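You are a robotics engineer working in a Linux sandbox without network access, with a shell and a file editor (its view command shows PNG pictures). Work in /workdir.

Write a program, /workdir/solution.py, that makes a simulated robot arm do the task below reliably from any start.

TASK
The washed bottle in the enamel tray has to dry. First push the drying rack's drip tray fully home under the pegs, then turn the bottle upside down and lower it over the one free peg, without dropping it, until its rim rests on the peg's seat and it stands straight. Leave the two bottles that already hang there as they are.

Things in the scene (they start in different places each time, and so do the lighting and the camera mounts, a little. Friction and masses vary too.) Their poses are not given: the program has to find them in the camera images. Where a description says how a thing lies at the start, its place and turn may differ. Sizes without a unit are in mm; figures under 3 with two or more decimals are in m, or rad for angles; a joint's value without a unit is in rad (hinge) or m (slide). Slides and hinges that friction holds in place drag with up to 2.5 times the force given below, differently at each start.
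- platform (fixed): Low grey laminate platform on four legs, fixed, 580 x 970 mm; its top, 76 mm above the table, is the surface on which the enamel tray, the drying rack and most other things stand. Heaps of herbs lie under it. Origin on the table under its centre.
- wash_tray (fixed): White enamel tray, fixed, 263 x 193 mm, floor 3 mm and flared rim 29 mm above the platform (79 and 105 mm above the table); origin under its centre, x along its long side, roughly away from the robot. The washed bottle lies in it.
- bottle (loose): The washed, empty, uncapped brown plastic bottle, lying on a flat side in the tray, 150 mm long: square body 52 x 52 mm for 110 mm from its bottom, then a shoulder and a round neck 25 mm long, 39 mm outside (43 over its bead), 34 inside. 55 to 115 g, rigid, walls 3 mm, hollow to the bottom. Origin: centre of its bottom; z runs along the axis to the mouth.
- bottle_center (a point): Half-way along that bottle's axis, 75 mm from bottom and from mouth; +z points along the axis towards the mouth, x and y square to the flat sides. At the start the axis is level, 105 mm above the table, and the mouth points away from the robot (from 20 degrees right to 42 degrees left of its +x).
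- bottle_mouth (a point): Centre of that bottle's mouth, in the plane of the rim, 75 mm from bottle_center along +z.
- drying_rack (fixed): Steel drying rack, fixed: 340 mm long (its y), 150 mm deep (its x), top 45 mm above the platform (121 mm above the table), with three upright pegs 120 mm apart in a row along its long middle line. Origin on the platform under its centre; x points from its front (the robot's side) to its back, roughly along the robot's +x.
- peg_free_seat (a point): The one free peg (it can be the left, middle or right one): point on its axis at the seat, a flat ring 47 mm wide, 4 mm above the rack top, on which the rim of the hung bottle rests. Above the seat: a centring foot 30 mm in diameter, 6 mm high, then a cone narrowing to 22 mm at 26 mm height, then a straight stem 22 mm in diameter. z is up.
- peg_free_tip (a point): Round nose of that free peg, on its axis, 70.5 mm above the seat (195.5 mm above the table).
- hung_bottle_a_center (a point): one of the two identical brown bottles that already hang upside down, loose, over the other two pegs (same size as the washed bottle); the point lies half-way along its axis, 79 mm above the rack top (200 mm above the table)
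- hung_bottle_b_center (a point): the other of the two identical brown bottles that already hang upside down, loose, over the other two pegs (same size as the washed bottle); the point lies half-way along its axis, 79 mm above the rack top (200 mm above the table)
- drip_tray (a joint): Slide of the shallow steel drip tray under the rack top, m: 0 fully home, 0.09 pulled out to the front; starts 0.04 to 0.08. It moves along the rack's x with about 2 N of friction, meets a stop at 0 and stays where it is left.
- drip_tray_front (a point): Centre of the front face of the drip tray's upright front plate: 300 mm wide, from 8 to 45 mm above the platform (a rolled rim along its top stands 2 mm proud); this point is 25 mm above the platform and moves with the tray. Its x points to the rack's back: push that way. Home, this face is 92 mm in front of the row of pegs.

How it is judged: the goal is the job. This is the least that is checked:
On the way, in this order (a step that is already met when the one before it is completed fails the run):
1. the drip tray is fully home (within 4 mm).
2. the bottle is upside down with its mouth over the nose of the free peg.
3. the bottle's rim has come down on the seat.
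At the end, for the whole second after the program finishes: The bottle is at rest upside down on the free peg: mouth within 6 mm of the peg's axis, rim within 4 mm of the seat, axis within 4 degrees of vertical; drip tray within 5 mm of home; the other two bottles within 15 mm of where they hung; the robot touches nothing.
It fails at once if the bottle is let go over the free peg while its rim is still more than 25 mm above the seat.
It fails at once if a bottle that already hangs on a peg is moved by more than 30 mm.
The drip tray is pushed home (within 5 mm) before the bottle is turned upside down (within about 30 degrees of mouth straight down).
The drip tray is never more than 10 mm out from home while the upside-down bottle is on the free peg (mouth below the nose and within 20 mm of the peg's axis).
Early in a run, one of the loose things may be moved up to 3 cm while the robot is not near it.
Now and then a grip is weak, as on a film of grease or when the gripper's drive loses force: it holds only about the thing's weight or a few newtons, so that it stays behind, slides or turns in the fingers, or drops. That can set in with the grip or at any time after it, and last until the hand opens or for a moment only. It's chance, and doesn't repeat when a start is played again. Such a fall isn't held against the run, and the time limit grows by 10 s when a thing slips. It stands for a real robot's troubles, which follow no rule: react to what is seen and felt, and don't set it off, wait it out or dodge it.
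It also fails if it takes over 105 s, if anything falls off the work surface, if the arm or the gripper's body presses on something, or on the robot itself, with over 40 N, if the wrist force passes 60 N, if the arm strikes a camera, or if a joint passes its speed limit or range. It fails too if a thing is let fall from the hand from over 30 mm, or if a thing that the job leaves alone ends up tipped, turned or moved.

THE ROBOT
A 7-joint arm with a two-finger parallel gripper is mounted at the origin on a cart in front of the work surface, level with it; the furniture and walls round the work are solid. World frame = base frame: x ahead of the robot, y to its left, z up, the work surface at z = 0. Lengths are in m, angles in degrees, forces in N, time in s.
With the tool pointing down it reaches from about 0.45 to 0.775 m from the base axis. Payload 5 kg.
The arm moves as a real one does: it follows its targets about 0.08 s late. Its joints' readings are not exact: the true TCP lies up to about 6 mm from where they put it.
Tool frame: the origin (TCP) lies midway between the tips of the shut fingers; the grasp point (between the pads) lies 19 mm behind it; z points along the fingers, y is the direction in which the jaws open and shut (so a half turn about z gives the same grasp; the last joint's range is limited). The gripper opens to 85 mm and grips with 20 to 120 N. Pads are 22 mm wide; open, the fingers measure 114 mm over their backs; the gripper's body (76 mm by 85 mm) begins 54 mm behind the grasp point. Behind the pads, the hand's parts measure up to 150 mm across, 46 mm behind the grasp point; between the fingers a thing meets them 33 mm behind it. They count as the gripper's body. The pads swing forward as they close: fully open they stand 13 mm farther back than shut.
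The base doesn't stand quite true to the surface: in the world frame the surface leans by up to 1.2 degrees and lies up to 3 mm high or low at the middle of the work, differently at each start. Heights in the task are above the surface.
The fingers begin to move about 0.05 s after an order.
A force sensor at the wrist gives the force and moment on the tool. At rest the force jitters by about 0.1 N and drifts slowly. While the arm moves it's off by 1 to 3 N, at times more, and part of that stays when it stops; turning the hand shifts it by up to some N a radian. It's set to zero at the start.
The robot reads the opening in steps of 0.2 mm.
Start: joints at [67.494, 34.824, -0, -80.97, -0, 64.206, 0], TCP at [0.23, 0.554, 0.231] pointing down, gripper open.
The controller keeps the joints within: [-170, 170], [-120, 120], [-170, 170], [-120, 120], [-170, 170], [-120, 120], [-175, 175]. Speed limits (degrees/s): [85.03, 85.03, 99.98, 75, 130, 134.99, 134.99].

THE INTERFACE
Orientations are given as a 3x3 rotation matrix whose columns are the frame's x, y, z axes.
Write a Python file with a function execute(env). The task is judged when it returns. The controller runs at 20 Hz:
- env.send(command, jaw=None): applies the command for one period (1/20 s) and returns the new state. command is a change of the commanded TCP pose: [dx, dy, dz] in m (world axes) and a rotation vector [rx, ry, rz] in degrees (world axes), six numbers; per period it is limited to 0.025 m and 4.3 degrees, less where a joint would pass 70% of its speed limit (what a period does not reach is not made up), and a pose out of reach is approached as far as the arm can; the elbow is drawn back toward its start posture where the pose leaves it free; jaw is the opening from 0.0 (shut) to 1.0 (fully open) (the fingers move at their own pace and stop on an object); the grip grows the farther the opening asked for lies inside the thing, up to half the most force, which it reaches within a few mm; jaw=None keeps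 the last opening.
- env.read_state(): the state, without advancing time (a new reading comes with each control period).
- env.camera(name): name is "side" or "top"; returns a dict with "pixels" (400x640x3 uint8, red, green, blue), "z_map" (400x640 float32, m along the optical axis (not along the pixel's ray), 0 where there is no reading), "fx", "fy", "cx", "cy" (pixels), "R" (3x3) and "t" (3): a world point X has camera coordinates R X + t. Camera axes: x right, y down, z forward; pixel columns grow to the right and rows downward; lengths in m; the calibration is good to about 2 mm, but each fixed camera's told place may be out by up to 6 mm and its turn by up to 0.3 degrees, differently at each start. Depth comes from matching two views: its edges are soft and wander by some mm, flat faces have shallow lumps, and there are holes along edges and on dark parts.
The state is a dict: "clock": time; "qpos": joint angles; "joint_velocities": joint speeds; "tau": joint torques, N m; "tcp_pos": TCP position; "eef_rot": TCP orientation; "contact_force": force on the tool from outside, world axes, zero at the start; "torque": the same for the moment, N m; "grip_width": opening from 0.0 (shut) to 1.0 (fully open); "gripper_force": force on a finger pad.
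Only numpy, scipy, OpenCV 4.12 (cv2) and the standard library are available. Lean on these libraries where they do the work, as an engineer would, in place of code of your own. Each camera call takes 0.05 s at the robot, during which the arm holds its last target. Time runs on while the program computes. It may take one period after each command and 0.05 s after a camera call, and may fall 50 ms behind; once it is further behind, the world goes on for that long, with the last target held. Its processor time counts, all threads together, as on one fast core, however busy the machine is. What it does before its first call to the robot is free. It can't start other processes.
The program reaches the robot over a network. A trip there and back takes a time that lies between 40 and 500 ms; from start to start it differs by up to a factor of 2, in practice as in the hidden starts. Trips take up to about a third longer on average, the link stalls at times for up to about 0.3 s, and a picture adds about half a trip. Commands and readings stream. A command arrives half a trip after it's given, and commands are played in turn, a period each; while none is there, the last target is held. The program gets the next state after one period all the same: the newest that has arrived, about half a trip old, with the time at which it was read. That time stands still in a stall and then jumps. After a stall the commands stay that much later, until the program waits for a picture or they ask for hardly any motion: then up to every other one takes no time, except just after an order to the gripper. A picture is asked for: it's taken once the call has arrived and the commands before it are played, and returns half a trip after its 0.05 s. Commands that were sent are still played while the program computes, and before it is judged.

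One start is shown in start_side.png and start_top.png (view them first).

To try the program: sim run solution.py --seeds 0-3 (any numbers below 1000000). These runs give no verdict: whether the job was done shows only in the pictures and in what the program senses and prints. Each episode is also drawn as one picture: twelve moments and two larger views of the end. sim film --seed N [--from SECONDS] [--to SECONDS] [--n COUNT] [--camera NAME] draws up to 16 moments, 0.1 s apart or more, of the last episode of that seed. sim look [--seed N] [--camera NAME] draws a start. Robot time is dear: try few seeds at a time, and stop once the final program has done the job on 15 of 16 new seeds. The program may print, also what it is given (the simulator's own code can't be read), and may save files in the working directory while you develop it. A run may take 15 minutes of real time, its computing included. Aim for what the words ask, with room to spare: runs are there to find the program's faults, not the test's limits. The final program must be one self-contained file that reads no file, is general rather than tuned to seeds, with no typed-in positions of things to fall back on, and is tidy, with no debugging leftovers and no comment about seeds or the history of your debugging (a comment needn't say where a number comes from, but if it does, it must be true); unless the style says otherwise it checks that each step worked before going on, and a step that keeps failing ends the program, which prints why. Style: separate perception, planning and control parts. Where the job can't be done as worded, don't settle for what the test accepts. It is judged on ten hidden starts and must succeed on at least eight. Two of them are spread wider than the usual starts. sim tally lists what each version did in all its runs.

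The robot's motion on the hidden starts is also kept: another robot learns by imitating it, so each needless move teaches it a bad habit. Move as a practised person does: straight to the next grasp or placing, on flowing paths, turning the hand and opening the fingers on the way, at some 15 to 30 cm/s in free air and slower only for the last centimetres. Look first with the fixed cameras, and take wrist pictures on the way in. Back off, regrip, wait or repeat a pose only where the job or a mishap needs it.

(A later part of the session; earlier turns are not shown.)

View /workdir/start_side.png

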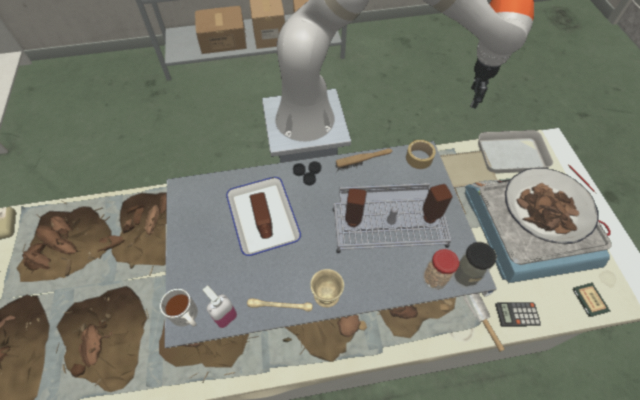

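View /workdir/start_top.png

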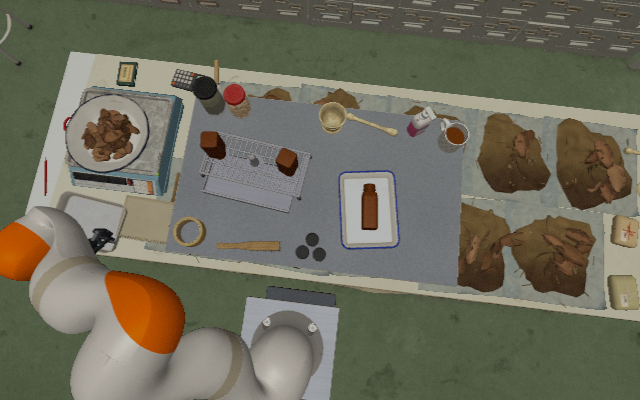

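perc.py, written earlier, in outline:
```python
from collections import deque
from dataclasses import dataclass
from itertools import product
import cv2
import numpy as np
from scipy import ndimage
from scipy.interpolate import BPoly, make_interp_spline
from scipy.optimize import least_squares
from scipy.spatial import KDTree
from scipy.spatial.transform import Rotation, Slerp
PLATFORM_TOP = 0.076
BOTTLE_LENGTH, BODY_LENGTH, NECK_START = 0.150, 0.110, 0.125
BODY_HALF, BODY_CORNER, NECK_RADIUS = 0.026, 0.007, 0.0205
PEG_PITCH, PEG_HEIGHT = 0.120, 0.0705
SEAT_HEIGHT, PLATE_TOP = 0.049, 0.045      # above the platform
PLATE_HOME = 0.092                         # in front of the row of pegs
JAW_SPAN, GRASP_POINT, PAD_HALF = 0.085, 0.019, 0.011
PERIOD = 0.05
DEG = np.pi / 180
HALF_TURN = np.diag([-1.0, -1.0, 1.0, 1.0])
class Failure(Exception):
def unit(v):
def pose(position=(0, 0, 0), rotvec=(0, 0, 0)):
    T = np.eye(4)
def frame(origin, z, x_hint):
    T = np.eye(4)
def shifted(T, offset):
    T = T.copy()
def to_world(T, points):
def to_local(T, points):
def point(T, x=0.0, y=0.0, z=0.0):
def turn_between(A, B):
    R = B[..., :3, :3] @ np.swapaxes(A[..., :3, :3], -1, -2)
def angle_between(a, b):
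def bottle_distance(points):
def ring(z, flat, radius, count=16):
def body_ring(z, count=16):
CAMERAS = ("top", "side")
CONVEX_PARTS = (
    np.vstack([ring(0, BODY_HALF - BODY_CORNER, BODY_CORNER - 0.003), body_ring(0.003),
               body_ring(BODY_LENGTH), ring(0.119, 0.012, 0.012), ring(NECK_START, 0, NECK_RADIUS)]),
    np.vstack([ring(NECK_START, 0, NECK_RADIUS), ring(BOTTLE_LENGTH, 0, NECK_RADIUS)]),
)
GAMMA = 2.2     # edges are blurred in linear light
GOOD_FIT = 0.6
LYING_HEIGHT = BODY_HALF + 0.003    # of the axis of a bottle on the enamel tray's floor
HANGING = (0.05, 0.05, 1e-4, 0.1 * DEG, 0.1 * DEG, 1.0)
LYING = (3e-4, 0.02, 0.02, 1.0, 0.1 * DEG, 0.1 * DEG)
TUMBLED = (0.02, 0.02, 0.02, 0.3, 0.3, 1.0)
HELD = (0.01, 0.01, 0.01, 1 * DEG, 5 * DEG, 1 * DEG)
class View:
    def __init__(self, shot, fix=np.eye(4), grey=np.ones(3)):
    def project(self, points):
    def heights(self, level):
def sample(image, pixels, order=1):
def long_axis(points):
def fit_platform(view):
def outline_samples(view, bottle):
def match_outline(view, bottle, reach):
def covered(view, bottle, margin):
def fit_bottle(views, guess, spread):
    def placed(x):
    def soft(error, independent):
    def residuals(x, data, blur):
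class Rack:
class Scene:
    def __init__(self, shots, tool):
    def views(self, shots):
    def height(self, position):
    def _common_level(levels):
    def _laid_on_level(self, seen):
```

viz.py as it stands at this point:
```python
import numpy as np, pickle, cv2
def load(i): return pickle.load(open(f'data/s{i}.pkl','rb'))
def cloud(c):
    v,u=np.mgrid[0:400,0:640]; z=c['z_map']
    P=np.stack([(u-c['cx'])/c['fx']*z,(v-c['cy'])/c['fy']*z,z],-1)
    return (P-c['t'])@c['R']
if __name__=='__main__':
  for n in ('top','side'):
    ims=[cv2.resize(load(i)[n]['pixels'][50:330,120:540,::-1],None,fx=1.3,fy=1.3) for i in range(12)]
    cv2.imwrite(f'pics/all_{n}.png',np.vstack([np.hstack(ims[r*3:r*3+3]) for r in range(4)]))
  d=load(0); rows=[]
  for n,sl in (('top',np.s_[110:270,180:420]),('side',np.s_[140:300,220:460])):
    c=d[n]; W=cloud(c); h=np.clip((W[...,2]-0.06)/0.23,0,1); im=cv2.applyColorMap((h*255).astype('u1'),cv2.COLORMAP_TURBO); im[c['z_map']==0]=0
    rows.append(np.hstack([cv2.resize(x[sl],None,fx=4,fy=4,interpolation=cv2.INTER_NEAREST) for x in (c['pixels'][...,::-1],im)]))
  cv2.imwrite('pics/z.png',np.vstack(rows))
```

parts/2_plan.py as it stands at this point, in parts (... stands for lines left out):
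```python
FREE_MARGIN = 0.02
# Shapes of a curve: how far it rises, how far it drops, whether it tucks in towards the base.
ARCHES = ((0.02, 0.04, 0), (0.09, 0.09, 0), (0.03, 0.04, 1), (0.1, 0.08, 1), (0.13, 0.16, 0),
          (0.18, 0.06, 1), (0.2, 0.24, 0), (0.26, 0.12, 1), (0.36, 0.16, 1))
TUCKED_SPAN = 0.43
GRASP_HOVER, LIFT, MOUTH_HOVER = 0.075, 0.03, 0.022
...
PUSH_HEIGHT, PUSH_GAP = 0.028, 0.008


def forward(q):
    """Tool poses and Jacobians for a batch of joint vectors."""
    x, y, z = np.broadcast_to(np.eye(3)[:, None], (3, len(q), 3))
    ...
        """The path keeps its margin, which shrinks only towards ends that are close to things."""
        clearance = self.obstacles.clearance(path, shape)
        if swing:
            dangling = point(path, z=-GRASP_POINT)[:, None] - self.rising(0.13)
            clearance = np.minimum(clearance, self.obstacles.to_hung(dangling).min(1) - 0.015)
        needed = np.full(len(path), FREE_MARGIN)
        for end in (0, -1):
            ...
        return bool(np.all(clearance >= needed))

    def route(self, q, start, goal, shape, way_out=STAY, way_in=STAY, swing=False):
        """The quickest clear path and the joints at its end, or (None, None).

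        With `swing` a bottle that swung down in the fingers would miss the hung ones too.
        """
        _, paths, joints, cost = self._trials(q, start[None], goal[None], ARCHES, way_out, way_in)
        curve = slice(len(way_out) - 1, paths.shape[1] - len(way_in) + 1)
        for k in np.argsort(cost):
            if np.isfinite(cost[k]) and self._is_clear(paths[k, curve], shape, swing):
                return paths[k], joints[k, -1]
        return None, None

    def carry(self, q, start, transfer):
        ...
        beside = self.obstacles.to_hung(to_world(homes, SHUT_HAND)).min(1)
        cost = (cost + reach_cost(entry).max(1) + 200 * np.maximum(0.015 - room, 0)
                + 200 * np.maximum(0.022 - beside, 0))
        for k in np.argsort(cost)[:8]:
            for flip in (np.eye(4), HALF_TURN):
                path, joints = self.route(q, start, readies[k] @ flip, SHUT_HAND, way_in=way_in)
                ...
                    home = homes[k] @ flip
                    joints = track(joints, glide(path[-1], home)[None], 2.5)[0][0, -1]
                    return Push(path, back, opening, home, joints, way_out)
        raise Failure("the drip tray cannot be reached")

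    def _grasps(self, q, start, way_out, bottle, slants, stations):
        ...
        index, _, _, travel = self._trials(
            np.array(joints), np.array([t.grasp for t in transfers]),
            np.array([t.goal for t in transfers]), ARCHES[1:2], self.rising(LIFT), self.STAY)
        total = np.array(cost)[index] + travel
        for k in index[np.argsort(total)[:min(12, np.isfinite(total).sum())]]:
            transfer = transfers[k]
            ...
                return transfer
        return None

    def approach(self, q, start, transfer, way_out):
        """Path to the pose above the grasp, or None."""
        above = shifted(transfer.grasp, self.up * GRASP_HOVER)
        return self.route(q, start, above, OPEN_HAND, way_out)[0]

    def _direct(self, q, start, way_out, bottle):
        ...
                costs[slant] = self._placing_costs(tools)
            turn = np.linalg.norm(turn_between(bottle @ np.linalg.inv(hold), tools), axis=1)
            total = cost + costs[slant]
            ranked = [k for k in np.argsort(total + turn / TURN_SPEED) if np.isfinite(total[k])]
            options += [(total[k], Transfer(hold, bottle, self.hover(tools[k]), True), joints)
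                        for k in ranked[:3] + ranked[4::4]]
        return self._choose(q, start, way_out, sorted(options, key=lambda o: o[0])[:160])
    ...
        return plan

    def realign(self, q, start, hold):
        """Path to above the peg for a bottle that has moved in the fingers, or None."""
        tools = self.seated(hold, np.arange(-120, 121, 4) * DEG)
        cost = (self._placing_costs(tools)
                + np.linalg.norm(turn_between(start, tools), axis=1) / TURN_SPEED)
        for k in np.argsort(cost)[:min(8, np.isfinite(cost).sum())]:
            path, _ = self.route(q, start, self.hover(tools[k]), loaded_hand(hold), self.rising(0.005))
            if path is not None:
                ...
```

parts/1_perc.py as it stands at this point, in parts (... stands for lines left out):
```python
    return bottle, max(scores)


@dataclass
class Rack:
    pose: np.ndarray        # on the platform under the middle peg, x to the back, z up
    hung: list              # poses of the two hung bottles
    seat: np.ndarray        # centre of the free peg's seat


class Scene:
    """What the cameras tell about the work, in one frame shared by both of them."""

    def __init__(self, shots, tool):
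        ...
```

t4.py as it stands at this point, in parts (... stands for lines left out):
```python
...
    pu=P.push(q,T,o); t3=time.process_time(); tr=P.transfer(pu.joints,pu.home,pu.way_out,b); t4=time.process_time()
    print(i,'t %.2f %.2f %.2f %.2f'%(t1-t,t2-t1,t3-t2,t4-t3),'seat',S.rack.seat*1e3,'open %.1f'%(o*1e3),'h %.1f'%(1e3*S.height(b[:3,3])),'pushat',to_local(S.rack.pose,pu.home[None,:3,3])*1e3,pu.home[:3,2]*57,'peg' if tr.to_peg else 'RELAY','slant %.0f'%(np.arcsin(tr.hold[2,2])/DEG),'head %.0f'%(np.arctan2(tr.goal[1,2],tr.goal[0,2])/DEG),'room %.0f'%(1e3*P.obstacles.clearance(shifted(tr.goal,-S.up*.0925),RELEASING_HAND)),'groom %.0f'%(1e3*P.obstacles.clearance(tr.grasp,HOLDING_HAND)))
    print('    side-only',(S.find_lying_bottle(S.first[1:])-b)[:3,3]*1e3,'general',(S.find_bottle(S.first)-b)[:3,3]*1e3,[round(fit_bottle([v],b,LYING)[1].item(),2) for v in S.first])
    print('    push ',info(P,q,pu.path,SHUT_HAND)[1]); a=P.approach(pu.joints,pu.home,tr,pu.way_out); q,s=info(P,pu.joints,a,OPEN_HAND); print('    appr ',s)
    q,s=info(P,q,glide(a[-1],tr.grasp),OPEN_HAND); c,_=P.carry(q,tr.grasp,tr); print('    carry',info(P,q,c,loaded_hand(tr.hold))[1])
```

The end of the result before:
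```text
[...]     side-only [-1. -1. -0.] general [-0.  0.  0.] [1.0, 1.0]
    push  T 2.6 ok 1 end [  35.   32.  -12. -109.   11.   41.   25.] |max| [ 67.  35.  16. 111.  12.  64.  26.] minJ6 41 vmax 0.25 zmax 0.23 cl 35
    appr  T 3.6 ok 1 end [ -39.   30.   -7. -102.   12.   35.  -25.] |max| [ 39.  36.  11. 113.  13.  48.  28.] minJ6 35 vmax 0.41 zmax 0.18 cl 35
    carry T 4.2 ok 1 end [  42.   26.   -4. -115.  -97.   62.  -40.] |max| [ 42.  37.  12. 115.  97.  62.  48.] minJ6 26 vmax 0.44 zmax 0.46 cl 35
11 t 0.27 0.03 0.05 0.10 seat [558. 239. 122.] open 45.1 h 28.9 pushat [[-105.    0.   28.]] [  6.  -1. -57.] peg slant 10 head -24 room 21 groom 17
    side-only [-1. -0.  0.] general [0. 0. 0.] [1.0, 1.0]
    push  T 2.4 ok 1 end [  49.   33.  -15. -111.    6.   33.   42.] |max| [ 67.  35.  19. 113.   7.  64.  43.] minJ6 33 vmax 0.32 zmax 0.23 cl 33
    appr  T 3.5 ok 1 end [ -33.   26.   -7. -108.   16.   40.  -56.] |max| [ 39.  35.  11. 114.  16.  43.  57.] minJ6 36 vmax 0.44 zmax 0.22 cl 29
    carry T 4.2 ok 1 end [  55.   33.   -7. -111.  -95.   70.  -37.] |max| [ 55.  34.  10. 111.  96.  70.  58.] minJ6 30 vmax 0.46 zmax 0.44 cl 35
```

```bash
cd /workdir; python3 - <<'E'
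s=open('parts/2_plan.py').read()
s=s.replace('''(0.18, 0.06, 1), (0.2, 0.24, 0), (0.26, 0.12, 1), (0.36, 0.16, 1))''','''(0.18, 0.06, 1), (0.08, 0.26, 0), (0.2, 0.24, 0), (0.26, 0.12, 1), (0.16, 0.38, 0),
          (0.36, 0.16, 1))''')
s=s.replace("self.rising(0.13)","self.rising(0.115)").replace(".min(1) - 0.015)",".min(1))")
s=s.replace('''@dataclass
class Push:''','''@dataclass
class Route:
    path: np.ndarray
    joints: np.ndarray      # at its end
    cost: float             # about its time in seconds


@dataclass
class Push:''')
s=s.replace("The quickest clear path and the joints at its end, or (None, None).","The quickest clear route, or None.")
s=s.replace('''                return paths[k], joints[k, -1]
        return None, None''','''                return Route(paths[k], joints[k, -1], cost[k])
        return None''')
a=s.index("        for k in np.argsort(cost)[:8]:"); b=s.index('        raise Failure("the drip tray cannot')
s=s[:a]+'''        for k, flip in product(cheapest(cost, 8), (np.eye(4), HALF_TURN)):
            route = self.route(q, start, readies[k] @ flip, SHUT_HAND, way_in=way_in)
            if route:
                home = homes[k] @ flip
                joints = track(route.joints, glide(route.path[-1], home)[None], 2.5)[0][0, -1]
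                return Push(route.path, back, opening, home, joints, way_out)
'''+s[b:]
a=s.index("        total = np.array(cost)[index] + travel"); b=s.index("    def approach(")
s=s[:a]+'''        bound = np.array(cost)[index] + travel
        best, least = None, np.inf
        for j in cheapest(bound, 24):
            k = index[j]
            if bound[j] > least - 0.3:
                break
            carry = self.carry(joints[k], transfers[k].grasp, transfers[k])
            if (carry and cost[k] + carry.cost < least
                    and self.approach(q, start, transfers[k], way_out)):
                best, least = transfers[k], cost[k] + carry.cost
        return best

'''+s[b:]
s=s.replace('"""Path to the pose above the grasp, or None."""','"""Route to the pose above the grasp, or None."""').replace("OPEN_HAND, way_out)[0]","OPEN_HAND, way_out)")
s=s.replace('''            ranked = [k for k in np.argsort(total + turn / TURN_SPEED) if np.isfinite(total[k])]
''','''            ranked = cheapest(total + turn / TURN_SPEED)
''')
s=s.replace('''        for k in np.argsort(cost):
            if np.isfinite(cost[k]) and self._is_clear''','''        for k in cheapest(cost):
            if self._is_clear''')
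a=s.index("        for k in np.argsort(cost)[:min(8")
s=s[:a]+'''        for k in cheapest(cost, 8):
            route = self.route(q, start, self.hover(tools[k]), loaded_hand(hold), self.rising(0.005))
            if route:
                return route
        return None

'''
s=s.replace('"""Path to above the peg for','"""Route to above the peg for')
s=s.replace('''def forward(q):''','''def cheapest(costs, count=None):
    """Indices of the finite costs, cheapest first."""
    return [k for k in np.argsort(costs) if np.isfinite(costs[k])][:count]


def forward(q):''')
open('parts/2_plan.py','w').write(s)
E
sed -i 's/tr,pu.way_out); q,s/tr,pu.way_out).path; q,s/; s/c,_=P.carry(q,tr.grasp,tr)/c=P.carry(q,tr.grasp,tr).path/; /side-only/d' t4.py
cat parts/0_head.py parts/1_perc.py parts/2_plan.py > perc.py;export OMP_NUM_THREADS=1 OPENBLAS_NUM_THREADS=1;  python3 t4.py | grep -v "push  T"
cat > t6.py <<'E'
from perc import *
import time,sys,copy
from viz import load
from t4 import info
np.set_printoptions(precision=2,suppress=True,linewidth=220)
d=load(4);S0=Scene({n:d[n] for n in CAMERAS},frame(d['state']['tcp_pos'],[0,0,-1],[1,0,0]))
q=d['state']['qpos']*DEG; T=np.eye(4); T[:3]=forward(q[None])[0][0]
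def synth(seed):
    r=np.random.default_rng(seed); S=copy.copy(S0); F=S0.fixed
    l=to_local(S0.rack.pose,F); rk=(abs(l[:,0])<.13)&(abs(l[:,1])<.2)&(l[:,2]<.13); bl=to_local(S0.bottle,F); tk=(abs(bl[:,1])<.125)&(abs(bl[:,2]-.075)<.16)
    def lv(x,y,a): p=np.array([x,y,0.]); p=p-S0.up*S0.height(p); return frame(p,S0.up,[np.cos(a*DEG),np.sin(a*DEG),0])
    rx,ry,ra=r.uniform(.545,.655),r.uniform(.02,.25),r.uniform(-14,14); k=r.integers(3)-1
    R=lv(rx,ry,ra); ll=l[rk]; peg=ll[:,2]>.058; ll[peg,1]+=.12*(k+1)
    bx,by,ba=r.uniform(.41,.57),r.uniform(-.42,-.17),r.uniform(-24,50); B=lv(bx,by,ba); B=frame(point(B,-.075,0,.029),B[:3,0],S0.up)
    S.fixed=np.vstack([F[~rk&~tk],to_world(R,ll),to_world(B,bl[tk])]); S.bottle=B
    S.rack=Rack(R,[R@frame([0,.12*j,.199],[0,0,-1],[1,r.uniform(-.5,.5),0]) for j in(-1,0,1) if j!=k],point(R,0,.12*k,.049)); S.opening=r.uniform(.04,.08)
    return S,'rack %.2f %.2f %3.0f k %2d open %.0f bottle %.2f %.2f %3.0f'%(rx,ry,ra,k,S.opening*1e3,bx,by,ba)
if __name__=='__main__':
  for i in range(int(sys.argv[1]),int(sys.argv[2])):
    S,desc=synth(i); P=Planner(S); t=time.process_time()
    try:
        pu=P.push(q,T,S.opening); tr=P.transfer(pu.joints,pu.home,pu.way_out,S.bottle); t=time.process_time()-t
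        a=P.approach(pu.joints,pu.home,tr,pu.way_out).path; q1,s1=info(P,pu.joints,a,OPEN_HAND); q1,_=info(P,q1,glide(a[-1],tr.grasp),OPEN_HAND); c=P.carry(q1,tr.grasp,tr)
        s2=info(P,q1,c.path,loaded_hand(tr.hold))[1] if c else 'NOCARRY'
        print(i,desc,'t%.1f'%t,'pushroom %.0f %.0f'%(1e3*P.obstacles.clearance(pu.path,SHUT_HAND).min(),1e3*P.obstacles.to_hung(to_world(pu.home,SHUT_HAND)).min()),'peg' if tr.to_peg else 'RELAY','sl %.0f'%(np.arcsin(tr.hold[2,2])/DEG),'hd %.0f'%(np.arctan2(tr.goal[1,2],tr.goal[0,2])/DEG),'room %.0f'%(1e3*P.obstacles.clearance(shifted(tr.goal,-S.up*.0925),RELEASING_HAND)),s1[:10],'|',s2[:10],s2[s2.find('minJ6'):])
    except Failure as e: print(i,desc,'FAIL',e)
E
for k in 0 1 2 3; do python3 t6.py $((k*25)) $((k*25+25)) > log/syn$k.txt 2>&1 & done; wait; cat log/syn?.txt
```

```text
0 t 0.32 0.06 0.05 0.19 seat [533.  53. 127.] open 56.8 h 28.3 pushat [[-105.   60.   28.]] [ -0.   1. -57.] peg slant 50 head -64 room 24 groom 12
    appr  T 3.8 ok 1 end [-56.  48.  -7. -87.  51.  79.  40.] |max| [ 56.  48.  12. 112.  53.  80.  40.] minJ6 44 vmax 0.47 zmax 0.21 cl 33
    carry T 3.4 ok 1 end [ 13.  21.  16. -97. -48.  72. 111.] |max| [ 63.  55.  21. 111.  48.  73. 112.] minJ6 50 vmax 0.51 zmax 0.36 cl 35
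1 t 0.30 0.06 0.05 0.11 seat [604. 209. 123.] open 61.9 h 29.1 pushat [[-105.  -40.   28.]] [ -1.   0. -57.] peg slant 15 head -12 room 17 groom 17
    appr  T 2.6 ok 1 end [ -31.   25.    3. -111.   15.   36.  -57.] |max| [ 31.  38.   4. 111.  15.  49.  57.] minJ6 36 vmax 0.48 zmax 0.18 cl 35
    carry T 3.9 ok 1 end [  39.   26.   -2. -116. -113.   53.  -36.] |max| [ 39.  33.   6. 116. 113.  53.  60.] minJ6 26 vmax 0.41 zmax 0.44 cl 35
2 t 0.28 0.06 0.05 0.21 seat [609. 239. 130.] open 49.9 h 28.7 pushat [[-105.   20.   28.]] [  0.   1. -57.] peg slant 45 head -11 room 28 groom 14
    appr  T 4.0 ok 1 end [-50.  42.  -5. -96.  65.  55.  55.] |max| [ 50.  42.  11. 111.  68.  56.  55.] minJ6 47 vmax 0.38 zmax 0.24 cl 30
    carry T 4.0 ok 1 end [  42.   21.  -10. -100.  -50.   35.   82.] |max| [ 58.  50.  13. 100.  64.  47.  82.] minJ6 30 vmax 0.48 zmax 0.38 cl 28
3 t 0.29 0.04 0.05 0.15 seat [617. 211. 125.] open 47.1 h 29.0 pushat [[-105.   20.   28.]] [  1.   0. -57.] peg slant 10 head -52 room 35 groom 17
    appr  T 2.7 ok 1 end [ -31.   29.   -0. -103.   10.   39.  -42.] |max| [ 31.  37.   5. 103.  11.  46.  42.] minJ6 39 vmax 0.41 zmax 0.18 cl 33
    carry T 4.0 ok 1 end [ 54.  48. -15. -82. -70.  82. -51.] |max| [ 54.  48.  15. 104.  72.  87.  60.] minJ6 30 vmax 0.45 zmax 0.48 cl 35
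4 t 0.32 0.05 0.05 0.15 seat [588.  19. 124.] open 66.5 h 29.0 pushat [[-105.    0.   28.]] [ -1.  -0. -57.] peg slant 15 head 68 room 35 groom 16
    appr  T 3.2 ok 1 end [ -43.   30.    3. -101.   12.   39.  -50.] |max| [ 43.  38.   5. 101.  13.  49.  51.] minJ6 39 vmax 0.44 zmax 0.18 cl 26
    carry T 3.3 ok 1 end [-37.  38.  15. -96.  70.  76.  50.] |max| [ 45.  38.  15. 103.  70.  83.  52.] minJ6 30 vmax 0.37 zmax 0.36 cl 35
5 t 0.29 0.05 0.05 0.19 seat [623. 255. 130.] open 41.0 h 28.9 pushat [[-105.    0.   28.]] [ -0.   1. -57.] peg slant 10 head -44 room 35 groom 17
    appr  T 3.4 ok 1 end [ -49.   30.   -2. -103.   14.   43.  -63.] |max| [ 49.  37.   6. 113.  15.  47.  63.] minJ6 42 vmax 0.43 zmax 0.18 cl 35
    carry T 4.5 ok 1 end [ 57.  47. -16. -83. -72.  76. -53.] |max| [ 57.  47.  16. 104.  73.  78.  64.] minJ6 34 vmax 0.47 zmax 0.44 cl 35
6 t 0.28 0.04 0.05 0.19 seat [591. 158. 126.] open 64.4 h 28.9 pushat [[-105.   80.   28.]] [ -1. -10. -56.] peg slant 10 head -64 room 35 groom 17
    appr  T 3.2 ok 1 end [ -46.   30.    1. -100.   12.   49.  -87.] |max| [ 46.  37.  11. 113.  12.  51.  87.] minJ6 42 vmax 0.51 zmax 0.19 cl 35
    carry T 4.0 ok 1 end [ 51.  48. -16. -80. -64.  88. -54.] |max| [ 51.  48.  16. 102.  65.  90.  88.] minJ6 40 vmax 0.49 zmax 0.42 cl 21
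7 t 0.28 0.04 0.05 0.10 seat [572.  28. 126.] open 61.7 h 29.1 pushat [[-105.    0.   28.]] [ -1.  -9. -56.] peg slant 10 head 68 room 35 groom 17
    appr  T 3.2 ok 1 end [ -44.   24.    3. -112.   13.   40.  -69.] |max| [ 44.  37.  10. 112.  13.  51.  69.] minJ6 40 vmax 0.49 zmax 0.18 cl 31
    carry T 3.5 ok 1 end [ -37.   38.   13. -101.   75.   81.   42.] |max| [ 46.  38.  13. 113.  76.  89.  71.] minJ6 29 vmax 0.39 zmax 0.37 cl 35
8 t 0.29 0.04 0.05 0.09 seat [660.  51. 125.] open 66.2 h 28.9 pushat [[-105.    0.   28.]] [ -0.  -0. -57.] peg slant 15 head 84 room 35 groom 16
    appr  T 2.8 ok 1 end [ -26.   26.   -5. -109.   11.   32.  -23.] |max| [ 26.  41.   7. 109.  11.  51.  24.] minJ6 32 vmax 0.39 zmax 0.18 cl 35
    carry T 3.1 ok 1 end [-29.  52.  18. -69.  59.  86.  61.] |max| [ 29.  52.  18. 110.  60.  90.  61.] minJ6 22 vmax 0.45 zmax 0.36 cl 31
9 t 0.29 0.04 0.05 0.17 seat [574. 300. 122.] open 58.3 h 28.9 pushat [[-105.   20.   28.]] [ -1.  -0. -57.] peg slant 10 head -44 room 35 groom 17
    appr  T 3.5 ok 1 end [-42.  31.  -6. -99.  13.  44. -51.] |max| [ 42.  37.   9. 113.  14.  48.  51.] minJ6 42 vmax 0.41 zmax 0.19 cl 35
    carry T 4.5 ok 1 end [ 64.  49. -18. -81. -67.  80. -55.] |max| [ 64.  49.  18. 100.  69.  83.  58.] minJ6 35 vmax 0.50 zmax 0.43 cl 35
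10 t 0.29 0.04 0.05 0.12 seat [580. 149. 128.] open 50.2 h 29.1 pushat [[-105.   40.   28.]] [ -1.   1. -57.] peg slant 15 head -28 room 20 groom 17
    appr  T 3.6 ok 1 end [ -39.   30.   -7. -102.   12.   35.  -25.] |max| [ 39.  36.  11. 113.  13.  48.  28.] minJ6 35 vmax 0.41 zmax 0.18 cl 35
    carry T 4.2 ok 1 end [  47.   26.  -10. -115.  -96.   59.  -40.] |max| [ 47.  37.  20. 115.  96.  60.  44.] minJ6 26 vmax 0.49 zmax 0.42 cl 25
11 t 0.30 0.04 0.05 0.10 seat [558. 239. 122.] open 45.1 h 28.9 pushat [[-105.    0.   28.]] [  6.  -1. -57.] peg slant 10 head -24 room 21 groom 17
    appr  T 3.5 ok 1 end [ -33.   26.   -7. -108.   16.   40.  -56.] |max| [ 39.  35.  11. 114.  16.  43.  57.] minJ6 36 vmax 0.44 zmax 0.22 cl 29
    carry T 4.1 ok 1 end [  61.   33.  -14. -111.  -93.   66.  -36.] |max| [ 61.  34.  19. 111.  94.  67.  58.] minJ6 30 vmax 0.51 zmax 0.40 cl 28
0 rack 0.62 0.08 -13 k -1 open 77 bottle 0.54 -0.19  21 t0.2 pushroom 12 26 peg sl 20 hd 68 room 35 T 2.7 ok 1 | T 3.3 ok 1 minJ6 24 vmax 0.41 zmax 0.36 cl 35
1 rack 0.60 0.24 -10 k  1 open 41 bottle 0.46 -0.31  37 t0.3 pushroom 21 29 peg sl 50 hd 49 room 25 T 3.9 ok 1 | T 4.4 ok 1 minJ6 29 vmax 0.48 zmax 0.40 cl 35
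2 rack 0.57 0.09   9 k  0 open 66 bottle 0.51 -0.24 -10 t0.2 pushroom 25 26 RELAY sl -0 hd -174 room -61 T 2.1 ok 1 | T 2.0 ok 1 minJ6 47 vmax 0.43 zmax 0.17 cl 35
3 rack 0.55 0.07   8 k  1 open 45 bottle 0.43 -0.31  11 t0.3 pushroom 25 26 peg sl 10 hd -36 room 35 T 2.3 ok 1 | T 4.3 ok 1 minJ6 32 vmax 0.45 zmax 0.49 cl 35
4 rack 0.65 0.14  13 k  1 open 62 bottle 0.51 -0.33  35 t0.3 pushroom 28 24 peg sl 10 hd -56 room 35 T 3.1 ok 1 | T 4.0 ok 1 minJ6 45 vmax 0.48 zmax 0.41 cl 35
5 rack 0.63 0.21   0 k  0 open 80 bottle 0.42 -0.32   6 t0.2 pushroom 21 63 peg sl 10 hd -16 room 23 T 3.5 ok 1 | T 4.4 ok 1 minJ6 31 vmax 0.42 zmax 0.45 cl 35
6 rack 0.60 0.10  -4 k  0 open 45 bottle 0.57 -0.26  26 t0.3 pushroom 14 74 peg sl 50 hd -57 room 24 T 3.6 ok 1 | T 3.6 ok 1 minJ6 39 vmax 0.50 zmax 0.39 cl 24
7 rack 0.61 0.23   8 k  1 open 59 bottle 0.46 -0.20 -24 t0.2 pushroom 20 25 RELAY sl 0 hd -174 room -61 T 2.9 ok 1 | T 2.4 ok 1 minJ6 42 vmax 0.50 zmax 0.18 cl 27
8 rack 0.58 0.25  -5 k  0 open 59 bottle 0.55 -0.32   8 t0.3 pushroom 28 71 peg sl 10 hd -20 room 24 T 3.6 ok 1 | T 4.1 ok 1 minJ6 39 vmax 0.49 zmax 0.40 cl 23
9 rack 0.64 0.09   3 k  1 open 57 bottle 0.52 -0.19  40 t0.4 pushroom 28 23 peg sl 15 hd -48 room 35 T 2.6 ok 1 | T 3.7 ok 1 minJ6 36 vmax 0.46 zmax 0.40 cl 24
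10 rack 0.65 0.07   9 k  0 open 78 bottle 0.49 -0.39  27 t0.3 pushroom 28 71 peg sl 50 hd -49 room 24 T 3.6 ok 1 | T 3.6 ok 1 minJ6 40 vmax 0.49 zmax 0.36 cl 35
11 rack 0.56 0.13   3 k  1 open 65 bottle 0.43 -0.19 -19 t0.2 pushroom 28 71 RELAY sl -0 hd -174 room -61 T 3.0 ok 1 | T 2.3 ok 1 minJ6 40 vmax 0.50 zmax 0.18 cl 27
12 rack 0.57 0.24  -9 k -1 open 74 bottle 0.47 -0.36  26 t0.2 pushroom 28 24 peg sl 15 hd 68 room 35 T 3.8 ok 1 | T 3.7 ok 1 minJ6 41 vmax 0.44 zmax 0.36 cl 35
13 rack 0.64 0.22   9 k  1 open 79 bottle 0.42 -0.18  21 t0.2 pushroom 15 29 RELAY sl -0 hd -174 room -61 T 2.7 ok 1 | T 2.1 ok 1 minJ6 38 vmax 0.44 zmax 0.17 cl 29
14 rack 0.64 0.10   6 k  0 open 63 bottle 0.51 -0.28  32 t0.3 pushroom 26 71 peg sl 45 hd -4 room 24 T 3.4 ok 1 | T 3.6 ok 1 minJ6 21 vmax 0.51 zmax 0.34 cl 21
15 rack 0.62 0.21  -4 k -1 open 79 bottle 0.50 -0.38  29 t0.3 pushroom 20 28 peg sl 20 hd 68 room 35 T 3.8 ok 1 | T 3.7 ok 1 minJ6 45 vmax 0.47 zmax 0.36 cl 35
16 rack 0.61 0.12 -11 k  0 open 72 bottle 0.51 -0.41  41 t0.3 pushroom 12 71 peg sl 50 hd -4 room 29 T 3.9 ok 1 | T 3.9 ok 1 minJ6 26 vmax 0.43 zmax 0.37 cl 20
17 rack 0.64 0.06   2 k  1 open 41 bottle 0.44 -0.32   8 t0.3 pushroom 28 26 peg sl 10 hd -52 room 35 T 2.8 ok 1 | T 4.2 ok 1 minJ6 33 vmax 0.44 zmax 0.48 cl 35
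18 rack 0.59 0.19  -6 k  0 open 45 bottle 0.57 -0.28  24 t0.3 pushroom 20 61 peg sl 50 hd -4 room 30 T 4.0 ok 1 | T 3.8 ok 1 minJ6 30 vmax 0.39 zmax 0.41 cl 35
19 rack 0.59 0.23  -6 k  1 open 77 bottle 0.46 -0.24  34 t0.3 pushroom 28 27 peg sl 10 hd -44 room 35 T 3.4 ok 1 | T 4.3 ok 1 minJ6 36 vmax 0.50 zmax 0.38 cl 21
20 rack 0.58 0.13 -11 k -1 open 58 bottle 0.48 -0.40 -17 t0.2 pushroom 15 29 peg sl 20 hd 68 room 35 T 3.5 ok 1 | T 3.2 ok 1 minJ6 21 vmax 0.40 zmax 0.35 cl 31
21 rack 0.63 0.16   6 k  0 open 67 bottle 0.51 -0.17   7 t0.1 pushroom 13 77 peg sl 10 hd -16 room 12 T 2.6 ok 1 | T 3.9 ok 1 minJ6 28 vmax 0.44 zmax 0.44 cl 27
22 rack 0.59 0.07 -12 k -1 open 62 bottle 0.48 -0.17  39 t0.2 pushroom 12 37 peg sl 20 hd 68 room 35 T 3.1 ok 1 | T 3.5 ok 1 minJ6 31 vmax 0.45 zmax 0.36 cl 35
23 rack 0.62 0.17 -10 k  0 open 59 bottle 0.51 -0.21  -9 t0.2 pushroom 19 62 peg sl 10 hd -20 room 21 T 3.0 ok 1 | T 4.0 ok 1 minJ6 27 vmax 0.46 zmax 0.44 cl 35
24 rack 0.58 0.11   2 k -1 open 73 bottle 0.50 -0.28  41 t0.2 pushroom 28 26 peg sl 50 hd -61 room 24 T 3.8 ok 1 | T 3.2 ok 1 minJ6 39 vmax 0.52 zmax 0.34 cl 35
25 rack 0.56 0.02  -8 k  0 open 49 bottle 0.41 -0.37  49 t0.2 pushroom 11 24 peg sl 50 hd -69 room 25 T 3.7 ok 1 | T 3.5 ok 1 minJ6 58 vmax 0.50 zmax 0.38 cl 35
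26 rack 0.60 0.07 -12 k  0 open 47 bottle 0.54 -0.28  23 t0.3 pushroom 12 73 peg sl 50 hd -69 room 24 T 3.8 ok 1 | T 3.5 ok 1 minJ6 44 vmax 0.50 zmax 0.40 cl 33
27 rack 0.62 0.09 -11 k  0 open 78 bottle 0.56 -0.22 -23 t0.2 pushroom 20 26 peg sl 15 hd -28 room 21 T 3.0 ok 1 | T 3.8 ok 1 minJ6 22 vmax 0.44 zmax 0.45 cl 35
28 rack 0.64 0.22   7 k  1 open 71 bottle 0.42 -0.34  41 t0.3 pushroom 17 29 peg sl 50 hd 16 room 25 T 4.0 ok 1 | T 4.2 ok 1 minJ6 30 vmax 0.53 zmax 0.37 cl 35
29 rack 0.55 0.14   1 k  0 open 50 bottle 0.43 -0.41   5 t0.3 pushroom 28 23 peg sl 45 hd -61 room 19 T 4.4 ok 1 | T 4.2 ok 1 minJ6 38 vmax 0.48 zmax 0.40 cl 34
30 rack 0.57 0.12 -11 k  0 open 64 bottle 0.54 -0.20   0 t0.2 pushroom 20 49 peg sl 15 hd -32 room 17 T 2.9 ok 1 | T 3.7 ok 1 minJ6 23 vmax 0.50 zmax 0.43 cl 21
31 rack 0.64 0.04   5 k -1 open 52 bottle 0.52 -0.41 -20 t0.2 pushroom 28 25 peg sl 20 hd 60 room 35 T 2.9 ok 1 | T 3.2 ok 1 minJ6 22 vmax 0.39 zmax 0.35 cl 32
32 rack 0.56 0.15  -3 k -1 open 58 bottle 0.52 -0.18  48 t0.2 pushroom 28 37 peg sl 50 hd -57 room 24 T 3.5 ok 1 | T 3.1 ok 1 minJ6 39 vmax 0.52 zmax 0.34 cl 20
33 rack 0.59 0.15  11 k -1 open 61 bottle 0.50 -0.33  32 t0.2 pushroom 18 30 peg sl 20 hd 68 room 35 T 3.5 ok 1 | T 3.5 ok 1 minJ6 42 vmax 0.49 zmax 0.34 cl 20
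34 rack 0.55 0.22  -7 k -1 open 79 bottle 0.49 -0.22  41 t0.2 pushroom 20 24 peg sl 50 hd -57 room 24 T 3.7 ok 1 | T 3.2 ok 1 minJ6 37 vmax 0.53 zmax 0.34 cl 35
35 rack 0.58 0.13  12 k -1 open 76 bottle 0.43 -0.42  10 t0.2 pushroom 25 84 peg sl 20 hd 68 room 35 T 2.9 ok 1 | T 3.6 ok 1 minJ6 35 vmax 0.48 zmax 0.36 cl 35
36 rack 0.56 0.11  11 k  1 open 46 bottle 0.52 -0.29  16 t0.3 pushroom 25 82 peg sl 10 hd -48 room 35 T 3.4 ok 1 | T 4.2 ok 1 minJ6 37 vmax 0.45 zmax 0.48 cl 35
37 rack 0.62 0.17 -12 k  1 open 44 bottle 0.46 -0.31  49 t0.2 pushroom 17 25 peg sl 50 hd 37 room 23 T 3.7 ok 1 | T 4.1 ok 1 minJ6 26 vmax 0.47 zmax 0.38 cl 35
38 rack 0.60 0.08   6 k  0 open 59 bottle 0.56 -0.41  38 t0.3 pushroom 14 29 peg sl 50 hd -53 room 25 T 4.1 ok 1 | T 3.8 ok 1 minJ6 52 vmax 0.49 zmax 0.38 cl 35
39 rack 0.60 0.14 -10 k -1 open 67 bottle 0.50 -0.22 -13 t0.1 pushroom 20 42 peg sl 10 hd 68 room 35 T 3.0 ok 1 | T 3.1 ok 1 minJ6 26 vmax 0.38 zmax 0.36 cl 33
40 rack 0.63 0.18  12 k -1 open 69 bottle 0.52 -0.19  11 t0.1 pushroom 13 27 peg sl 15 hd 68 room 35 T 2.6 ok 1 | T 3.3 ok 1 minJ6 24 vmax 0.38 zmax 0.36 cl 35
41 rack 0.65 0.20 -10 k -1 open 65 bottle 0.55 -0.33  14 t0.2 pushroom 25 29 peg sl 20 hd 84 room 35 T 3.5 ok 1 | T 3.4 ok 1 minJ6 33 vmax 0.47 zmax 0.35 cl 35
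42 rack 0.63 0.12  10 k -1 open 58 bottle 0.43 -0.18  32 t0.2 pushroom 24 26 RELAY sl -0 hd -174 room -61 T 2.4 ok 1 | T 2.1 ok 1 minJ6 38 vmax 0.44 zmax 0.17 cl 31
43 rack 0.62 0.03 -13 k -1 open 58 bottle 0.50 -0.36  32 t0.3 pushroom 20 26 peg sl 50 hd -73 room 25 T 3.6 ok 1 | T 3.2 ok 1 minJ6 50 vmax 0.51 zmax 0.36 cl 35
44 rack 0.56 0.08  -3 k -1 open 65 bottle 0.44 -0.21 -12 t0.2 pushroom 25 27 RELAY sl 0 hd -174 room -61 T 2.9 ok 1 | T 2.2 ok 1 minJ6 41 vmax 0.50 zmax 0.18 cl 26
45 rack 0.61 0.14   7 k  1 open 67 bottle 0.49 -0.23  35 t0.3 pushroom 12 30 peg sl 10 hd -48 room 35 T 2.9 ok 1 | T 4.2 ok 1 minJ6 37 vmax 0.45 zmax 0.47 cl 28
46 rack 0.64 0.04  -6 k -1 open 70 bottle 0.56 -0.40  23 t0.2 pushroom 28 26 peg sl 25 hd 68 room 35 T 3.2 ok 1 | T 3.4 ok 1 minJ6 42 vmax 0.48 zmax 0.36 cl 35
47 rack 0.63 0.19  -1 k -1 open 47 bottle 0.56 -0.34  -9 t0.2 pushroom 16 25 peg sl 20 hd 84 room 35 T 3.2 ok 1 | T 3.2 ok 1 minJ6 23 vmax 0.42 zmax 0.35 cl 25
48 rack 0.59 0.16   0 k -1 open 48 bottle 0.51 -0.20  20 t0.2 pushroom 12 29 peg sl 15 hd 68 room 35 T 2.8 ok 1 | T 3.4 ok 1 minJ6 28 vmax 0.39 zmax 0.36 cl 35
49 rack 0.58 0.16  -3 k  0 open 44 bottle 0.51 -0.42  33 t0.2 pushroom 13 72 peg sl 50 hd -61 room 24 T 4.0 ok 1 | T 3.9 ok 1 minJ6 51 vmax 0.52 zmax 0.38 cl 31
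50 rack 0.63 0.21   1 k -1 open 51 bottle 0.45 -0.26 -19 t0.2 pushroom 17 29 RELAY sl -0 hd -174 room -61 T 3.1 ok 1 | T 2.5 ok 1 minJ6 43 vmax 0.51 zmax 0.17 cl 29
51 rack 0.65 0.09  -7 k -1 open 60 bottle 0.54 -0.37  36 t0.3 pushroom 28 26 peg sl 50 hd -61 room 24 T 3.8 ok 1 | T 3.3 ok 1 minJ6 46 vmax 0.51 zmax 0.34 cl 23
52 rack 0.61 0.15   1 k  1 open 78 bottle 0.50 -0.18   5 t0.2 pushroom 25 51 peg sl 10 hd -28 room 35 T 2.9 ok 1 | T 4.0 ok 1 minJ6 27 vmax 0.42 zmax 0.44 cl 20
53 rack 0.55 0.19  -5 k  0 open 71 bottle 0.43 -0.25  37 t0.3 pushroom 28 45 peg sl 45 hd -57 room 19 T 3.8 ok 1 | T 3.9 ok 1 minJ6 42 vmax 0.51 zmax 0.37 cl 25
54 rack 0.57 0.14 -12 k  1 open 77 bottle 0.42 -0.31  25 t0.3 pushroom 28 38 peg sl 10 hd -48 room 35 T 3.5 ok 1 | T 4.2 ok 1 minJ6 36 vmax 0.51 zmax 0.39 cl 30
55 rack 0.64 0.22  -8 k  1 open 60 bottle 0.49 -0.23  28 t0.3 pushroom 21 24 peg sl 10 hd -48 room 35 T 3.3 ok 1 | T 4.3 ok 1 minJ6 35 vmax 0.50 zmax 0.42 cl 24
56 rack 0.62 0.02  13 k  0 open 50 bottle 0.50 -0.36  21 t0.2 pushroom 28 73 peg sl 50 hd -45 room 23 T 3.3 ok 1 | T 3.5 ok 1 minJ6 31 vmax 0.52 zmax 0.34 cl 35
57 rack 0.62 0.13  10 k  1 open 53 bottle 0.47 -0.38   8 t0.3 pushroom 18 27 peg sl 10 hd -48 room 35 T 3.2 ok 1 | T 4.4 ok 1 minJ6 38 vmax 0.47 zmax 0.43 cl 24
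58 rack 0.58 0.22  -7 k  0 open 77 bottle 0.55 -0.38  -1 t0.3 pushroom 28 72 peg sl 10 hd -20 room 21 T 3.6 ok 1 | T 4.2 ok 1 minJ6 40 vmax 0.49 zmax 0.41 cl 31
59 rack 0.61 0.21 -11 k  1 open 77 bottle 0.44 -0.38 -24 t0.2 pushroom 24 24 peg sl 10 hd -52 room 35 T 3.6 ok 1 | T 4.6 ok 1 minJ6 30 vmax 0.50 zmax 0.43 cl 35
60 rack 0.58 0.03 -12 k  1 open 53 bottle 0.55 -0.28  48 t0.3 pushroom 11 40 peg sl 10 hd -60 room 35 T 3.2 ok 1 | T 3.7 ok 1 minJ6 48 vmax 0.49 zmax 0.42 cl 35
61 rack 0.59 0.20   5 k  1 open 67 bottle 0.48 -0.17  50 t0.3 pushroom 21 31 peg sl 10 hd -40 room 35 T 3.1 ok 1 | T 4.2 ok 1 minJ6 37 vmax 0.44 zmax 0.47 cl 33
62 rack 0.61 0.19   8 k -1 open 49 bottle 0.52 -0.19  14 t0.1 pushroom 15 30 peg sl 15 hd 84 room 35 T 2.7 ok 1 | T 3.2 ok 1 minJ6 25 vmax 0.42 zmax 0.36 cl 35
63 rack 0.61 0.25  -8 k  0 open 80 bottle 0.44 -0.38   3 t0.2 pushroom 24 72 peg sl 10 hd -20 room 24 T 3.8 ok 1 | T 4.5 ok 1 minJ6 36 vmax 0.50 zmax 0.40 cl 24
64 rack 0.65 0.14 -12 k -1 open 41 bottle 0.55 -0.40  49 t0.3 pushroom 28 28 peg sl 50 hd -12 room 29 T 4.0 ok 1 | T 3.4 ok 1 minJ6 25 vmax 0.46 zmax 0.34 cl 25
65 rack 0.55 0.14  -4 k  1 open 40 bottle 0.56 -0.27  -3 t0.2 pushroom 26 43 peg sl 10 hd -52 room 35 T 3.1 ok 1 | T 3.9 ok 1 minJ6 34 vmax 0.50 zmax 0.43 cl 33
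66 rack 0.65 0.18 -12 k  1 open 76 bottle 0.49 -0.21 -16 t0.1 pushroom 21 29 peg sl 10 hd -52 room 35 T 2.8 ok 1 | T 4.0 ok 1 minJ6 24 vmax 0.47 zmax 0.43 cl 30
67 rack 0.59 0.05   0 k  0 open 76 bottle 0.51 -0.31  -1 t0.2 pushroom 20 33 peg sl 30 hd -32 room 6 T 4.0 ok 1 | T 3.8 ok 1 minJ6 17 vmax 0.48 zmax 0.43 cl 20
68 rack 0.60 0.22   5 k  1 open 47 bottle 0.57 -0.25 -14 t0.2 pushroom 20 28 peg sl 15 hd -48 room 35 T 3.1 ok 1 | T 4.0 ok 1 minJ6 24 vmax 0.42 zmax 0.44 cl 35
69 rack 0.61 0.14  10 k  0 open 67 bottle 0.49 -0.22  16 t0.1 pushroom 12 61 peg sl 20 hd -20 room 9 T 2.7 ok 1 | T 3.8 ok 1 minJ6 22 vmax 0.43 zmax 0.43 cl 27
70 rack 0.59 0.19  -5 k -1 open 49 bottle 0.53 -0.31  -9 t0.2 pushroom 18 28 peg sl 15 hd 84 room 35 T 3.3 ok 1 | T 3.2 ok 1 minJ6 26 vmax 0.41 zmax 0.36 cl 30
71 rack 0.57 0.14   7 k  0 open 42 bottle 0.44 -0.41  15 t0.2 pushroom 16 39 peg sl 50 hd -49 room 24 T 4.2 ok 1 | T 3.9 ok 1 minJ6 44 vmax 0.52 zmax 0.39 cl 35
72 rack 0.64 0.02  -8 k -1 open 78 bottle 0.52 -0.34  18 t0.2 pushroom 25 24 peg sl 25 hd 68 room 35 T 3.0 ok 1 | T 3.4 ok 1 minJ6 32 vmax 0.48 zmax 0.36 cl 35
73 rack 0.60 0.09  -6 k  1 open 69 bottle 0.45 -0.41  39 t0.3 pushroom 12 37 peg sl 10 hd -64 room 35 T 3.8 ok 1 | T 4.4 ok 1 minJ6 52 vmax 0.46 zmax 0.38 cl 29
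74 rack 0.64 0.14   5 k  1 open 71 bottle 0.50 -0.29 -24 t0.2 pushroom 18 23 peg sl 15 hd -56 room 35 T 2.8 ok 1 | T 4.0 ok 1 minJ6 21 vmax 0.41 zmax 0.44 cl 33
75 rack 0.57 0.06   5 k  0 open 41 bottle 0.56 -0.23  45 t0.3 pushroom 15 26 peg sl 50 hd -49 room 24 T 3.7 ok 1 | T 3.5 ok 1 minJ6 56 vmax 0.45 zmax 0.45 cl 30
76 rack 0.63 0.25   5 k  1 open 54 bottle 0.42 -0.34  18 t0.3 pushroom 21 26 peg sl 10 hd -48 room 35 T 3.7 ok 1 | T 4.9 ok 1 minJ6 37 vmax 0.48 zmax 0.42 cl 31
77 rack 0.63 0.15  -7 k  1 open 72 bottle 0.46 -0.32  35 t0.3 pushroom 20 40 peg sl 10 hd -60 room 35 T 3.8 ok 1 | T 4.4 ok 1 minJ6 44 vmax 0.46 zmax 0.41 cl 24
78 rack 0.59 0.23   1 k -1 open 67 bottle 0.47 -0.28   4 t0.1 pushroom 28 27 peg sl 10 hd 84 room 35 T 3.2 ok 1 | T 3.3 ok 1 minJ6 30 vmax 0.41 zmax 0.36 cl 32
79 rack 0.65 0.04  12 k -1 open 65 bottle 0.42 -0.39  11 t0.2 pushroom 28 28 peg sl 15 hd 56 room 35 T 3.0 ok 1 | T 3.6 ok 1 minJ6 35 vmax 0.44 zmax 0.36 cl 35
80 rack 0.63 0.02 -13 k  0 open 46 bottle 0.50 -0.36  23 t0.3 pushroom 28 71 peg sl 45 hd -16 room 27 T 3.6 ok 1 | T 3.9 ok 1 minJ6 24 vmax 0.40 zmax 0.46 cl 35
81 rack 0.59 0.07  12 k  0 open 42 bottle 0.48 -0.29  10 t0.2 pushroom 21 71 peg sl 35 hd 69 room 8 T 3.1 ok 1 | T 3.7 ok 1 minJ6 19 vmax 0.54 zmax 0.35 cl 35
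82 rack 0.65 0.22  -8 k  1 open 46 bottle 0.48 -0.19  -7 t0.2 pushroom 28 24 RELAY sl -0 hd -174 room -61 T 3.1 ok 1 | T 2.2 ok 1 minJ6 43 vmax 0.49 zmax 0.17 cl 25
83 rack 0.58 0.03   4 k  0 open 64 bottle 0.46 -0.36  42 t0.2 pushroom 25 28 peg sl 50 hd -57 room 25 T 2.8 ok 1 | T 3.5 ok 1 minJ6 46 vmax 0.50 zmax 0.36 cl 30
84 rack 0.63 0.23   7 k  0 open 74 bottle 0.45 -0.24  24 t0.2 pushroom 20 62 peg sl 10 hd -12 room 20 T 3.2 ok 1 | T 4.2 ok 1 minJ6 32 vmax 0.41 zmax 0.44 cl 35
85 rack 0.55 0.13  -1 k  0 open 61 bottle 0.55 -0.22  -7 t0.2 pushroom 28 25 peg sl 25 hd -32 room 6 T 3.2 ok 1 | T 3.7 ok 1 minJ6 8 vmax 0.50 zmax 0.43 cl 35
86 rack 0.61 0.06   3 k -1 open 54 bottle 0.47 -0.22  47 t0.3 pushroom 23 24 peg sl 50 hd -57 room 25 T 3.2 ok 1 | T 3.1 ok 1 minJ6 41 vmax 0.52 zmax 0.34 cl 35
87 rack 0.61 0.20  -9 k  1 open 52 bottle 0.48 -0.37  16 t0.3 pushroom 22 26 peg sl 10 hd -52 room 35 T 3.6 ok 1 | T 4.5 ok 1 minJ6 41 vmax 0.48 zmax 0.39 cl 35
88 rack 0.57 0.18   5 k  1 open 42 bottle 0.52 -0.39 -11 t0.2 pushroom 16 31 peg sl 15 hd -48 room 35 T 3.5 ok 1 | T 4.4 ok 1 minJ6 30 vmax 0.51 zmax 0.43 cl 34
89 rack 0.61 0.20   6 k -1 open 47 bottle 0.50 -0.19  34 t0.2 pushroom 14 31 peg sl 15 hd 68 room 35 T 2.9 ok 1 | T 3.4 ok 1 minJ6 32 vmax 0.43 zmax 0.35 cl 20
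90 rack 0.59 0.18   1 k -1 open 40 bottle 0.52 -0.39  28 t0.2 pushroom 15 30 peg sl 20 hd 68 room 35 T 3.7 ok 1 | T 3.6 ok 1 minJ6 46 vmax 0.46 zmax 0.36 cl 35
91 rack 0.58 0.23   9 k  1 open 63 bottle 0.54 -0.19  -3 t0.2 pushroom 22 29 peg sl 10 hd -36 room 35 T 2.8 ok 1 | T 4.0 ok 1 minJ6 29 vmax 0.43 zmax 0.44 cl 35
92 rack 0.61 0.04  -4 k  0 open 42 bottle 0.42 -0.21 -21 t0.2 pushroom 28 74 RELAY sl 0 hd -174 room -61 T 2.2 ok 1 | T 2.4 ok 1 minJ6 39 vmax 0.45 zmax 0.17 cl 34
93 rack 0.65 0.14  -1 k -1 open 41 bottle 0.52 -0.41  48 t0.3 pushroom 28 29 peg sl 50 hd -4 room 30 T 4.0 ok 1 | T 3.5 ok 1 minJ6 23 vmax 0.42 zmax 0.34 cl 30
94 rack 0.57 0.20   6 k  0 open 79 bottle 0.46 -0.35  18 t0.3 pushroom 28 30 peg sl 50 hd -4 room 27 T 4.2 ok 1 | T 4.2 ok 1 minJ6 32 vmax 0.42 zmax 0.41 cl 34
95 rack 0.60 0.23  -8 k  0 open 57 bottle 0.48 -0.30 -12 t0.2 pushroom 20 71 peg sl 10 hd -16 room 22 T 3.4 ok 1 | T 4.2 ok 1 minJ6 29 vmax 0.47 zmax 0.41 cl 23
96 rack 0.63 0.19   1 k  1 open 49 bottle 0.50 -0.25 -17 t0.2 pushroom 14 24 peg sl 10 hd -48 room 35 T 2.9 ok 1 | T 4.1 ok 1 minJ6 26 vmax 0.40 zmax 0.44 cl 35
97 rack 0.62 0.12   1 k  0 open 67 bottle 0.44 -0.23 -22 t0.2 pushroom 13 53 RELAY sl 0 hd -174 room -61 T 2.5 ok 1 | T 2.4 ok 1 minJ6 42 vmax 0.47 zmax 0.17 cl 30
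98 rack 0.65 0.22 -12 k -1 open 56 bottle 0.42 -0.33  -3 t0.2 pushroom 27 24 peg sl 10 hd 68 room 35 T 3.6 ok 1 | T 3.5 ok 1 minJ6 29 vmax 0.37 zmax 0.36 cl 32
99 rack 0.60 0.15   0 k  1 open 64 bottle 0.51 -0.28  -3 t0.2 pushroom 24 49 peg sl 10 hd -44 room 35 T 3.2 ok 1 | T 4.0 ok 1 minJ6 31 vmax 0.45 zmax 0.44 cl 34
```

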